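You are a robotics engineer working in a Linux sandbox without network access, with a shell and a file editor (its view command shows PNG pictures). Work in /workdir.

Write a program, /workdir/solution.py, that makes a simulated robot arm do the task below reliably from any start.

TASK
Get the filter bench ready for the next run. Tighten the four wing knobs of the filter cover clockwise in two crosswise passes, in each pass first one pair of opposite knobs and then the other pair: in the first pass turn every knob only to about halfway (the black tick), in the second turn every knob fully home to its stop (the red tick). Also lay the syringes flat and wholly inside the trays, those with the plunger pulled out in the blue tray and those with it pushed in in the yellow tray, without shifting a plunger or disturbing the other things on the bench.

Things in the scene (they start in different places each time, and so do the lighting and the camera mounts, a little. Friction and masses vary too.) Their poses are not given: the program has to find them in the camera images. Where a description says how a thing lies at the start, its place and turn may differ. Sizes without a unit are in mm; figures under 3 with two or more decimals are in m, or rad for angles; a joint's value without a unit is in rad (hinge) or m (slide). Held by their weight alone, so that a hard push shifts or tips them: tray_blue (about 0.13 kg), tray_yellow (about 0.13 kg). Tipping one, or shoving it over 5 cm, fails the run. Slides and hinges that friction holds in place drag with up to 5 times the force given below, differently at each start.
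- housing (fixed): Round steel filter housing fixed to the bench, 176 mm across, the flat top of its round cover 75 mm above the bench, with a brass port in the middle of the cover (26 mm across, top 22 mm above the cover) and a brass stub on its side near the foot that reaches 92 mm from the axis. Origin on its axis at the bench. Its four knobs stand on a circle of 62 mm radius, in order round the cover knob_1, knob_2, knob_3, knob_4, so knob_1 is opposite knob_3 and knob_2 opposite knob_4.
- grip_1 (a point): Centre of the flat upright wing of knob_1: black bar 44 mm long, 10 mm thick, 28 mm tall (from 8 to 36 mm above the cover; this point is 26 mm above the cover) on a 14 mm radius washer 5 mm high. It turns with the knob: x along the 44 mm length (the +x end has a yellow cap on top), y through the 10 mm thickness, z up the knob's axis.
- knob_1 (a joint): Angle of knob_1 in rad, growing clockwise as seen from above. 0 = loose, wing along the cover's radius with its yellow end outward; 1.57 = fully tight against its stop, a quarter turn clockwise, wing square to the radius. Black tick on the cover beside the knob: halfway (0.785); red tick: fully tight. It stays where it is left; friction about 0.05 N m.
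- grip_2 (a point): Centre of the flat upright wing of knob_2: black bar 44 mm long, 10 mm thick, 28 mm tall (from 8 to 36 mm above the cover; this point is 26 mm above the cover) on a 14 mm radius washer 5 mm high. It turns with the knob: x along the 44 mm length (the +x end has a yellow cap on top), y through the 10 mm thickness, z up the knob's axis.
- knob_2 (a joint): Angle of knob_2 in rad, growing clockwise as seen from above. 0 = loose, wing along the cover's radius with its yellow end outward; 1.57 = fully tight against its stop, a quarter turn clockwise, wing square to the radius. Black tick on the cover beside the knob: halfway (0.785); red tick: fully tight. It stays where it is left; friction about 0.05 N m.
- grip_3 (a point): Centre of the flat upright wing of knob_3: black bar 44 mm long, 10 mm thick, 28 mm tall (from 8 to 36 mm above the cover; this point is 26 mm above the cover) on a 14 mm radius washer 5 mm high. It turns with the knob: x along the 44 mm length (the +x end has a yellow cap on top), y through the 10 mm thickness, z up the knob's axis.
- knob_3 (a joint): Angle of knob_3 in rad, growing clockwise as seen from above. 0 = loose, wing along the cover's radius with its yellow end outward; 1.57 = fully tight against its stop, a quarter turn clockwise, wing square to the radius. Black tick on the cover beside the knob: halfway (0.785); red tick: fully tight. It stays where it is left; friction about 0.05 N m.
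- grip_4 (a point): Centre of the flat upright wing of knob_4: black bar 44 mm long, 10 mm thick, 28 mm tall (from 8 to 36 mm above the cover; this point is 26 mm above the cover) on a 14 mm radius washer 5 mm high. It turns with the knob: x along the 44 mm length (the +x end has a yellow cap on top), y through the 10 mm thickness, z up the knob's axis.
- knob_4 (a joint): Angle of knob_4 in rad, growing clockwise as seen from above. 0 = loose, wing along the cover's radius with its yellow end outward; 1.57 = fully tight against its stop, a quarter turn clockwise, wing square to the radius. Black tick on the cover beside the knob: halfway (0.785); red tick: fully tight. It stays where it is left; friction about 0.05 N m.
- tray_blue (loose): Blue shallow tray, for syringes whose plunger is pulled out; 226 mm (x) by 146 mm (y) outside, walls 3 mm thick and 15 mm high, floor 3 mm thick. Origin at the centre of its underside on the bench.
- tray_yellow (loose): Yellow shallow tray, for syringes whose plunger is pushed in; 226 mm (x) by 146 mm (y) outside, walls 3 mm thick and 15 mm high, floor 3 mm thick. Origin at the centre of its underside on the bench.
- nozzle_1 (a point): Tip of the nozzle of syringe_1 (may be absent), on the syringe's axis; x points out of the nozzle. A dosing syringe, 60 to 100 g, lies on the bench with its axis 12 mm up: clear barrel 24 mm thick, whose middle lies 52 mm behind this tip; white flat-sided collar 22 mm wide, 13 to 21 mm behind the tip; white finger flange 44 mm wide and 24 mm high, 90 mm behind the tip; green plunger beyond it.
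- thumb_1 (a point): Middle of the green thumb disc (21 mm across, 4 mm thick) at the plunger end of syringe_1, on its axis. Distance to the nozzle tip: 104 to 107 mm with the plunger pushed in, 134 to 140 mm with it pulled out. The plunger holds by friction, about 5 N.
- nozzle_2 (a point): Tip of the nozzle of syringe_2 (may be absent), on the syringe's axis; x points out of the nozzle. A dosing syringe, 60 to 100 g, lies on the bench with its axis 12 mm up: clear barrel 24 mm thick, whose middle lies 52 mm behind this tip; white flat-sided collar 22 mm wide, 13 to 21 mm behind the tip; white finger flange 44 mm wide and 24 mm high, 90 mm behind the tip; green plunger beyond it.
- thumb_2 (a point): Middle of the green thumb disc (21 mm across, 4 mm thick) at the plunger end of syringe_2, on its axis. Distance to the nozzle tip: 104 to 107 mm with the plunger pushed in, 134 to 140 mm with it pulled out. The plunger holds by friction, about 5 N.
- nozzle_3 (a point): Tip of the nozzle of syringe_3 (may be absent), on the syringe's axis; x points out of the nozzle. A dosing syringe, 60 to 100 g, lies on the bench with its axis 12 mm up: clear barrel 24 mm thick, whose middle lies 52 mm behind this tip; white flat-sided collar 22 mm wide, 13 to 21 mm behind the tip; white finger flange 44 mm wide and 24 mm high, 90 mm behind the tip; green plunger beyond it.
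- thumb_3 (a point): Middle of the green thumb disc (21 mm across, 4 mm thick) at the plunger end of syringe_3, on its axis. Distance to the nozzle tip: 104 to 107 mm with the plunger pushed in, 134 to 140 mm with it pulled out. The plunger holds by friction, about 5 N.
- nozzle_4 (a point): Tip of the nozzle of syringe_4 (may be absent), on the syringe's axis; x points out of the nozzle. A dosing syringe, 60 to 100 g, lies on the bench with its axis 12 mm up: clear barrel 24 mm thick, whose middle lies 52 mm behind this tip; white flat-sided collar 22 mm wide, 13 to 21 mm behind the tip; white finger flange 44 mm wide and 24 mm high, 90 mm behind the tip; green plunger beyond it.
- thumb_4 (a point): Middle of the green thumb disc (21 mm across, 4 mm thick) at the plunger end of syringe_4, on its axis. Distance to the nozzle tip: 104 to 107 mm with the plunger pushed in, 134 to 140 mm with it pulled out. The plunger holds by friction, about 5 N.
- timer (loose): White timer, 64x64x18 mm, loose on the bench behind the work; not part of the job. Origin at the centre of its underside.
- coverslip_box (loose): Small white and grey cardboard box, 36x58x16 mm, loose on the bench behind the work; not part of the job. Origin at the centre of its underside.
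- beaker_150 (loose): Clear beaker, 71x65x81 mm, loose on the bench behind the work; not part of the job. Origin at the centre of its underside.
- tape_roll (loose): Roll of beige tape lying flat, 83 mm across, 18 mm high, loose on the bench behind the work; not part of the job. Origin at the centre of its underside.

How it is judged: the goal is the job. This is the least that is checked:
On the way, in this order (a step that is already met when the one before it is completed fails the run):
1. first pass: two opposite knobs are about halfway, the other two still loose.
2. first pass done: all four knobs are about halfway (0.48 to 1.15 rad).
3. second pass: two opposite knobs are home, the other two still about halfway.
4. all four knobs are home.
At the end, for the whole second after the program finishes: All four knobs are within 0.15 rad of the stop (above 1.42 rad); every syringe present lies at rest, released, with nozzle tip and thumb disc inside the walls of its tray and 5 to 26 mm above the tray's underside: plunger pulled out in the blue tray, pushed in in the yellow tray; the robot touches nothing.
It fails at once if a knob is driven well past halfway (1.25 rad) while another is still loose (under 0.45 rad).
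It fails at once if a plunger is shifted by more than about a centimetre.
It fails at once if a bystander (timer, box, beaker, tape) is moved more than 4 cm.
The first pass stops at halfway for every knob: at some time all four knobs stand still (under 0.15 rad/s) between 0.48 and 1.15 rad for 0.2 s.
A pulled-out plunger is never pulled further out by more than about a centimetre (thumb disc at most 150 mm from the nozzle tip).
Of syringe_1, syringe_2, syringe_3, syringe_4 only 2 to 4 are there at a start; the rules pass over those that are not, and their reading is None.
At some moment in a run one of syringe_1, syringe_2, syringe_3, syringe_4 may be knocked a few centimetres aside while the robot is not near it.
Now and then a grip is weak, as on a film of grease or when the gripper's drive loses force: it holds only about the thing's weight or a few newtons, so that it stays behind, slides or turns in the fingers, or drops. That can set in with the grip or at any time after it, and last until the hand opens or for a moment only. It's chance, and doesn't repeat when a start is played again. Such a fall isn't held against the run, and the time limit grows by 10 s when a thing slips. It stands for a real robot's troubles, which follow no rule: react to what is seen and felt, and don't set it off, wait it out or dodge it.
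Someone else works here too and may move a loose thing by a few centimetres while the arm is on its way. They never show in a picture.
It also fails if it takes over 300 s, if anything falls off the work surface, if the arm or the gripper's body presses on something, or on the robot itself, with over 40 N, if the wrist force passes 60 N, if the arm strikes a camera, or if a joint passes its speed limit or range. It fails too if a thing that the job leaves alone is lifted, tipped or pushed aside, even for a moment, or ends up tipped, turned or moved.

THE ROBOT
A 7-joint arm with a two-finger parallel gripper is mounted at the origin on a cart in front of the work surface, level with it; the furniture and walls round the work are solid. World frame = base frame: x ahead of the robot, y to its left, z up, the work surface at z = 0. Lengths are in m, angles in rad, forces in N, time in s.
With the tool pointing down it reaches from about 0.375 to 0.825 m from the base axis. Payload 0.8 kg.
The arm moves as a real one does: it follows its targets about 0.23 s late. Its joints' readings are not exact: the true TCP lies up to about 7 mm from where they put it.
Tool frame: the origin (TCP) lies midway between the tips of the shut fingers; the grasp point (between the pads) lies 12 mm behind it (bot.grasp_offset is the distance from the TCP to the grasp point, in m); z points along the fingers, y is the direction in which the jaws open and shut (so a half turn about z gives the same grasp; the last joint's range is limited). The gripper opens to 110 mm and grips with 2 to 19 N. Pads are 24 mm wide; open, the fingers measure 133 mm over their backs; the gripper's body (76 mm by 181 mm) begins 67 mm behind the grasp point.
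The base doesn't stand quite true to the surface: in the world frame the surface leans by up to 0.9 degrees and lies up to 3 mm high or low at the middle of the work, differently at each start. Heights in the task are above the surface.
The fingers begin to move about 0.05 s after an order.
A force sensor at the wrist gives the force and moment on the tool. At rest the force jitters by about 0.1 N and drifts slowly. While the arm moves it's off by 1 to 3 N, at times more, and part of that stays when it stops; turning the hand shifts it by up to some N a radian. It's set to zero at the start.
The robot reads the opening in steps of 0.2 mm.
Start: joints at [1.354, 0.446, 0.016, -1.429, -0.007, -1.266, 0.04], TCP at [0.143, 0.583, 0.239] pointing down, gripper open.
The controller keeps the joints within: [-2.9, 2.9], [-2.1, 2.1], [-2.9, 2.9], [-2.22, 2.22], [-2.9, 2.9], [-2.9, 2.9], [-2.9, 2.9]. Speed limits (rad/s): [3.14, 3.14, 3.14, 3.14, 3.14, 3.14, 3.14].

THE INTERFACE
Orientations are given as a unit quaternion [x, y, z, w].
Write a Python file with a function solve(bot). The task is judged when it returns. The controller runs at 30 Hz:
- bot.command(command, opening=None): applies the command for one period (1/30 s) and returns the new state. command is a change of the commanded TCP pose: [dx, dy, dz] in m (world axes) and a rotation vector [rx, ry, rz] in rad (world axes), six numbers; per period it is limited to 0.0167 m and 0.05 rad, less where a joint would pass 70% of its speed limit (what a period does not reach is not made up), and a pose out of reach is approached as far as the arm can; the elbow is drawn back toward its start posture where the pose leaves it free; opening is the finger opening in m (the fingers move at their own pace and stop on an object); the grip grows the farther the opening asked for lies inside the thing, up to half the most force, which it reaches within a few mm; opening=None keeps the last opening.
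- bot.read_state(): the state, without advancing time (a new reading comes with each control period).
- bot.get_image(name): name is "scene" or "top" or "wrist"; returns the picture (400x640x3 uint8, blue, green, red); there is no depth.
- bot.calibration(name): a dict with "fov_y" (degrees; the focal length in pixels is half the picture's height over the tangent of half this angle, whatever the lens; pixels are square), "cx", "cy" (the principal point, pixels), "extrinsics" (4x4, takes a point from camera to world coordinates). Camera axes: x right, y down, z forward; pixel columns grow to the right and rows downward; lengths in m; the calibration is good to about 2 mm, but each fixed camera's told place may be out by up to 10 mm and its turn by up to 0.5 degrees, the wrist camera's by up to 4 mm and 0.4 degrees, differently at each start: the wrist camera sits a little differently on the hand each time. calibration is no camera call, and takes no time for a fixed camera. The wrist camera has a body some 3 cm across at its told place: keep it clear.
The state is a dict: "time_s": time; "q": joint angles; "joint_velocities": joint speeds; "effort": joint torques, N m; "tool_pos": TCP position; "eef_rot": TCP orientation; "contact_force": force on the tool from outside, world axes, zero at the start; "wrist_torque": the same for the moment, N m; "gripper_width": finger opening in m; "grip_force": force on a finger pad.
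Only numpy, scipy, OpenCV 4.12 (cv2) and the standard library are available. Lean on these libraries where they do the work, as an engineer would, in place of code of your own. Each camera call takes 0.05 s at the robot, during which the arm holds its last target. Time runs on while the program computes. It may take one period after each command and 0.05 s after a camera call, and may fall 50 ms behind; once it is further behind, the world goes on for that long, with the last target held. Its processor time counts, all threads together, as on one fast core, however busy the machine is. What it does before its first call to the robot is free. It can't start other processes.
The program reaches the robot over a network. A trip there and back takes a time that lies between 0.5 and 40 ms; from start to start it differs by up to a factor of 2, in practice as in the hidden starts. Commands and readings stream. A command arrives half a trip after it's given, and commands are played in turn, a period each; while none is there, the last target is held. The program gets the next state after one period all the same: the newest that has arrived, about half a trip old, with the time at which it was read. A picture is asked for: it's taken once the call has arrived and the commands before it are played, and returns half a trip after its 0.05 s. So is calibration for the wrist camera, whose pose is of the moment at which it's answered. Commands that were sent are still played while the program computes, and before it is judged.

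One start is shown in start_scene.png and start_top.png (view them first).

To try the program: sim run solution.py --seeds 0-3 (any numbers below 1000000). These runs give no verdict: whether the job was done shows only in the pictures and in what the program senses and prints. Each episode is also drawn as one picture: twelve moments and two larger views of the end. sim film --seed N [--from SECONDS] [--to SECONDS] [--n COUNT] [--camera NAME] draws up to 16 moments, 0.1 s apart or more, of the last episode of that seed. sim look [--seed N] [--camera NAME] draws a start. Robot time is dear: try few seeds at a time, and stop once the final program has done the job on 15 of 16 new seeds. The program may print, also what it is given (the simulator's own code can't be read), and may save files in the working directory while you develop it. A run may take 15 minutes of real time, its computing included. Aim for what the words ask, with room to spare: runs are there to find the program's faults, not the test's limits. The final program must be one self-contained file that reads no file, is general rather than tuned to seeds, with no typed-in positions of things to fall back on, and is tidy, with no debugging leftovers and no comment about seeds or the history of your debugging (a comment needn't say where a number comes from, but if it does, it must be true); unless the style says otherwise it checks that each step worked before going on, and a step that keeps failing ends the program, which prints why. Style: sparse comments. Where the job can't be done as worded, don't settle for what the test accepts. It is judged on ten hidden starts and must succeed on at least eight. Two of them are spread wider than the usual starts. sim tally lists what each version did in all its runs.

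View /workdir/start_scene.png

View /workdir/start_top.png

```bash
cd /workdir; ls -la; sim --help; sim run --help; sim look --help; sim film --help; nproc; python3 -c "import cv2,scipy,numpy;print(cv2.__version__,scipy.__version__,numpy.__version__)"
```

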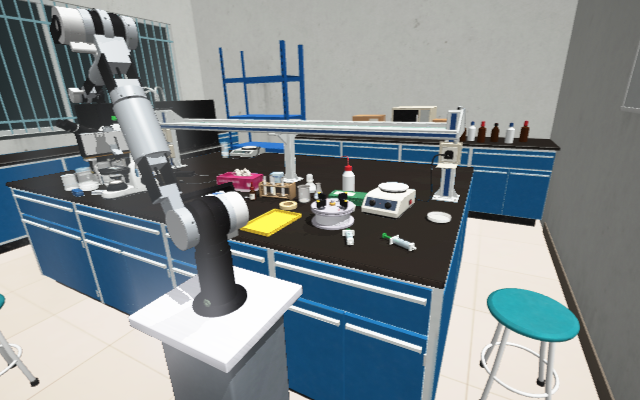

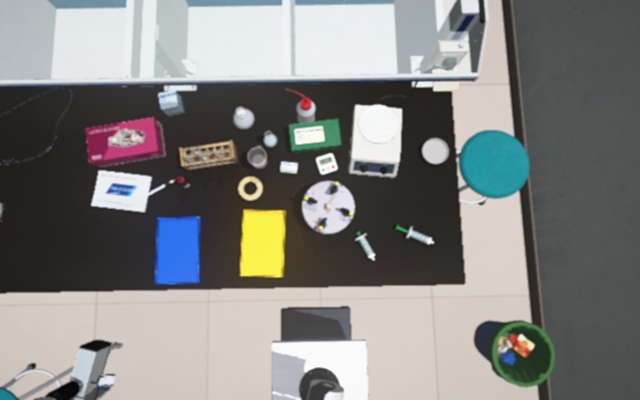

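```text
total 628
drwxr-xr-x  3 agent agent   4096 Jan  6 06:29 .
drwxr-xr-x 23 root  root    4096 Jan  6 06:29 ..
drwxr-xr-x  2 agent agent   4096 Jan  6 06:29 pics
-rw-r--r--  1 agent agent 320682 Jan  1  1970 start_scene.png
-rw-r--r--  1 agent agent 304891 Jan  1  1970 start_top.png
usage: sim [-h] {run,look,film,tally} ...

positional arguments:
  {run,look,film,tally}

options:
  -h, --help            show this help message and exit
usage: sim run [-h] [--seeds SEEDS] [--film] program

positional arguments:
  program

options:
  -h, --help     show this help message and exit
  --seeds SEEDS
  --film
usage: sim look [-h] [--seed SEED] [--camera CAMERA]

options:
  -h, --help       show this help message and exit
  --seed SEED
  --camera CAMERA
usage: sim film [-h] [--seed SEED] [--from START] [--to STOP] [--n N]
                [--camera CAMERA]

options:
  -h, --help       show this help message and exit
  --seed SEED
  --from START
  --to STOP
  --n N
  --camera CAMERA
4
4.12.0 1.16.1 2.3.5
```

```bash
cd /workdir; for s in 0 1 2 3 4 5 6 7; do sim look --seed $s --camera top; done; sim look --seed 0 --camera wrist; sim look --seed 0; ls pics
```

```text
picture: /workdir/pics/look_1.png
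picture: /workdir/pics/look_2.png
picture: /workdir/pics/look_3.png
picture: /workdir/pics/look_4.png
picture: /workdir/pics/look_5.png
picture: /workdir/pics/look_6.png
picture: /workdir/pics/look_7.png
picture: /workdir/pics/look_8.png
picture: /workdir/pics/look_9.png
picture: /workdir/pics/look_10.png
look_1.png
look_10.png
look_2.png
look_3.png
look_4.png
look_5.png
look_6.png
look_7.png
look_8.png
look_9.png
```

```bash
cd /workdir; python3 -c "
import cv2,numpy as np
I=[cv2.imread(f'pics/look_{i}.png') for i in range(1,11)]
print([i.shape for i in I])
I=[cv2.resize(i[60:330,80:560],None,fx=1.6,fy=1.6,interpolation=cv2.INTER_CUBIC) for i in I[:8]]
cv2.imwrite('m.png',np.vstack([np.hstack(I[k:k+2]) for k in range(0,8,2)]))"
```

View /workdir/m.png

View /workdir/pics/look_9.png

```text
[(400, 640, 3), (400, 640, 3), (400, 640, 3), (400, 640, 3), (400, 640, 3), (400, 640, 3), (400, 640, 3), (400, 640, 3), (400, 640, 3), (400, 640, 3)]
```

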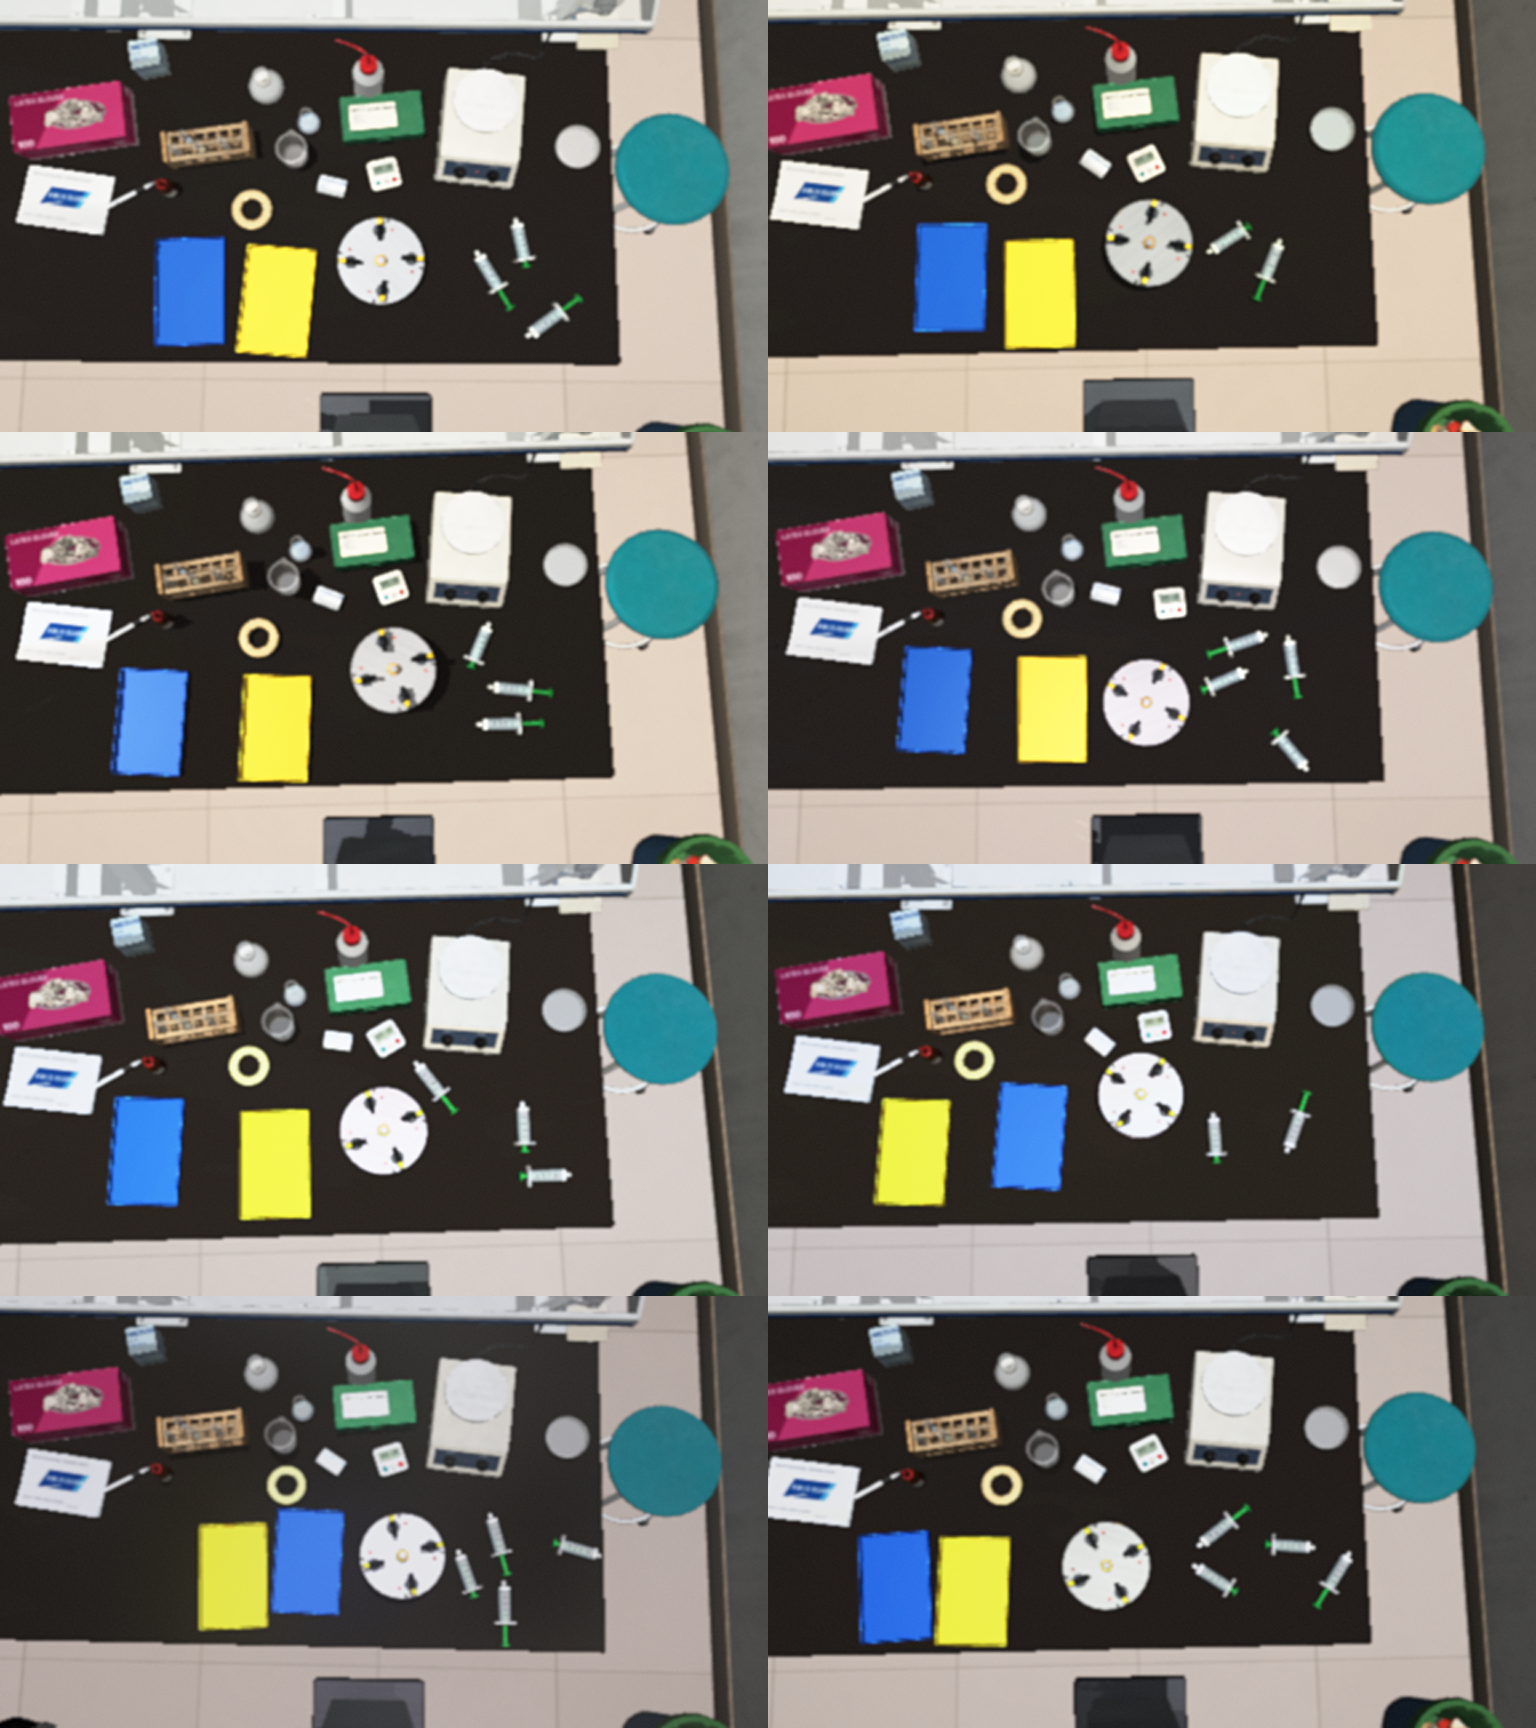

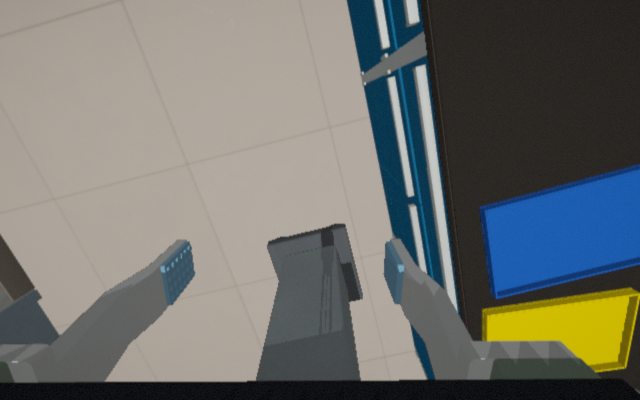

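```bash
cd /workdir; mkdir -p d; cat > ex1.py <<'E'
import numpy as np, cv2, pickle
from scipy.spatial.transform import Rotation as R
def solve(bot):
    np.set_printoptions(precision=4,suppress=True)
    s=bot.read_state(); print(s, bot.grasp_offset)
    for n in ['top','scene','wrist']: print(n,bot.calibration(n))
    log=[];shots=[]
    P=np.array(s['tool_pos']);Q=R.from_quat(s['eef_rot'])
    print(Q.as_matrix())
    def snap(n='wrist'):
        shots.append(dict(n=n,im=bot.get_image(n),cal=bot.calibration(n),s=bot.read_state()))
    def go(p,yaw,op=None,v=0.25,w=0.9):
        nonlocal P,Q
        Qt=R.from_euler('z',yaw)*R.from_euler('x',np.pi)
        d=np.array(p)-P; r=(Qt*Q.inv()).as_rotvec()
        n=int(max(np.linalg.norm(d)/v,np.linalg.norm(r)/w,0.3)*30*1.5)+1
        u=np.linspace(0,1,n+1);u=u*u*(3-2*u)
        for k in np.diff(u):
            s=bot.command(np.r_[d*k,r*k],op); log.append((P+0,s)); P=P+d*k
        Q=Qt
        for i in range(25): s=bot.command(np.zeros(6),op); log.append((P+0,s))
        print(p,yaw,s['time_s'],s['tool_pos'],(R.from_quat(s['eef_rot'])*Qt.inv()).as_rotvec(),s['q'],s['contact_force'],s['gripper_width'])
    snap('top');snap()
    m=Q.as_matrix(); y0=np.arctan2(m[1,0],m[0,0]); print('yaw0',y0)
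    b=y0-1.33
    go([.5,.3,.24],b+.5);snap()
    go([.55,0,.24],b);snap();snap('top');snap('scene')
    go([.55,0,.16],b,0.04);snap()
    go([.55,0,.2],b+1.5,0.04);snap()
    go([.55,0,.2],b,0.0);snap()
    go([.55,0,.2],b-1.5,0.11);snap()
    go([.55,-.3,.24],b-.5);snap()
    go([.55,-.3,.12],b-.5);snap()
    go([.42,-.3,.2],b);snap()
    go([.7,-.3,.24],b);snap()
    pickle.dump((log,shots),open('d/ex1.pkl','wb'))
E
sim run ex1.py --seeds 0
```

```text
seed 0: ran (28.47 s)
  peaks (forces smoothed over 0.04 s; joint_speed as a share of its limit): {'wrist_N': 0.85, 'joint_speed': 0.37}
  printed:
    {'time_s': 0.0, 'q': array([ 1.3542,  0.4468,  0.0157, -1.4301, -0.0068, -1.2662,  0.0404]), 'joint_velocities': array([-0.0008, -0.0003, -0.0011,  0.0002,  0.0004,  0.0021,  0.    ]), 'effort': array([ -0.0382, -17.1983,  -0.5997,   8.8836,  -0.3358,  -0.0318,
             0.0195]), 'tool_pos': array([0.1429, 0.5824, 0.2378]), 'eef_rot': array([ 0.7869,  0.6171, -0.0007,  0.0004]), 'contact_force': array([0., 0., 0.]), 'wrist_torque': array([-0.002 , -0.0013, -0.0029]), 'grip_force': 0.0, 'gripper_width': 0.109886} 0.0115
    top {'fov_y': 52.95226017867236, 'cx': 310.09999972075605, 'cy': 195.36558373566666, 'extrinsics': array([[-0.0002, -0.9917,  0.1284,  0.4675],
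           [-1.    ,  0.0011,  0.0066,  0.0174],
           [-0.0067, -0.1284, -0.9917,  1.3949],
           [ 0.    ,  0.    ,  0.    ,  1.    ]])}
    scene {'fov_y': 64.90638230626708, 'cx': 322.1170499174703, 'cy': 200.43417307866702, 'extrinsics': array([[ 0.4415, -0.2861,  0.8504, -0.4891],
           [-0.8963, -0.0966,  0.4328, -0.5698],
           [-0.0417, -0.9533, -0.2991,  0.4754],
           [ 0.    ,  0.    ,  0.    ,  1.    ]])}
    wrist {'fov_y': 69.38034738566128, 'cx': 322.39441262130646, 'cy': 197.92665028422067, 'extrinsics': array([[ 0.9712, -0.2281, -0.0693,  0.1821],
           [-0.2384, -0.9284, -0.2852,  0.6536],
           [ 0.0007,  0.2934, -0.956 ,  0.3891],
           [ 0.    ,  0.    ,  0.    ,  1.    ]])}
    [[ 0.2385  0.9711 -0.0006]
     [ 0.9711 -0.2385 -0.0014]
     [-0.0015 -0.0002 -1.    ]]
    yaw0 1.3299817580875841
    [0.5, 0.3, 0.24] 0.49998175808758405 3.7167 [0.5013 0.3013 0.2413] [ 0.0012 -0.0026  0.0004] [ 0.6824  0.4405 -0.1515 -1.4449  0.0673 -1.2585  0.0244] [ 2.8088 -2.1262 -0.3967] 0.109886
    [0.55, 0, 0.24] -1.8241912415950523e-05 6.4583 [0.5518 0.0006 0.2415] [-0.0003 -0.0032  0.0006] [ 0.1813  0.3806 -0.1922 -1.5357  0.075  -1.2293 -0.0229] [ 3.6639 -4.4519 -0.2801] 0.109886
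    [0.55, 0, 0.16] -1.8241912415950523e-05 8.0 [0.5502 0.0004 0.1604] [-0.     -0.0009  0.0001] [ 0.1335  0.4399 -0.1274 -1.6564  0.0624 -1.0483 -0.0131] [ 3.7936 -4.3214  0.0401] 0.04008
    [0.55, 0, 0.2] 1.499981758087584 11.4167 [0.5502 0.0004 0.2023] [ 0.0014 -0.0031  0.0003] [-0.0332  0.3623  0.0937 -1.6446 -0.0353 -1.1333 -1.4309] [-1.3191 -0.2188 -0.5818] 0.04008
    [0.55, 0, 0.2] -1.8241912415950523e-05 14.825 [0.5515 0.0003 0.2014] [-0.0002 -0.0034 -0.0001] [ 0.1404  0.4018 -0.1366 -1.603   0.0584 -1.1373 -0.0097] [ 3.5933 -4.2932 -0.0246] 0.0005009999999999999
    [0.55, 0, 0.2] -1.500018241912416 18.2417 [0.5517 0.0004 0.2011] [-0.0019 -0.0013  0.0003] [ 0.1967  0.4196 -0.2132 -1.5882  0.0928 -1.1426  1.4628] [ -1.1223 -10.0579  -0.5294] 0.109886
    [0.55, -0.3, 0.24] -0.500018241912416 20.9833 [ 0.5502 -0.2995  0.2407] [-0.0008 -0.0012  0.0005] [-0.4714  0.4998  0.01   -1.3416 -0.0052 -1.2988  0.0383] [ 3.2827 -6.7725  0.085 ] 0.109886
    [0.55, -0.3, 0.12] -0.500018241912416 22.6333 [ 0.5503 -0.2997  0.1209] [-0.0009 -0.0016  0.0004] [-0.4704  0.5999  0.0079 -1.4906 -0.0053 -1.0493  0.0383] [ 3.3706 -6.7615 -0.1948] 0.109886
    [0.42, -0.3, 0.2] -1.8241912415950523e-05 24.475 [ 0.4192 -0.3004  0.2003] [ 0.0004 -0.0008 -0.0023] [-0.5986  0.3088  0.0213 -1.7275 -0.0064 -1.105  -0.5731] [ 3.5523 -4.6507  0.0812] 0.109886
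    [0.7, -0.3, 0.24] -1.8241912415950523e-05 27.0917 [ 0.7004 -0.2993  0.2408] [-0.0005 -0.0016  0.0006] [-0.437   0.8092  0.1511 -0.8106 -0.1092 -1.5261 -0.3282] [ 4.0171 -4.4925 -0.3672] 0.109886
seed 0 drawn, picture: /workdir/pics/film_1_0.png
1 run
```

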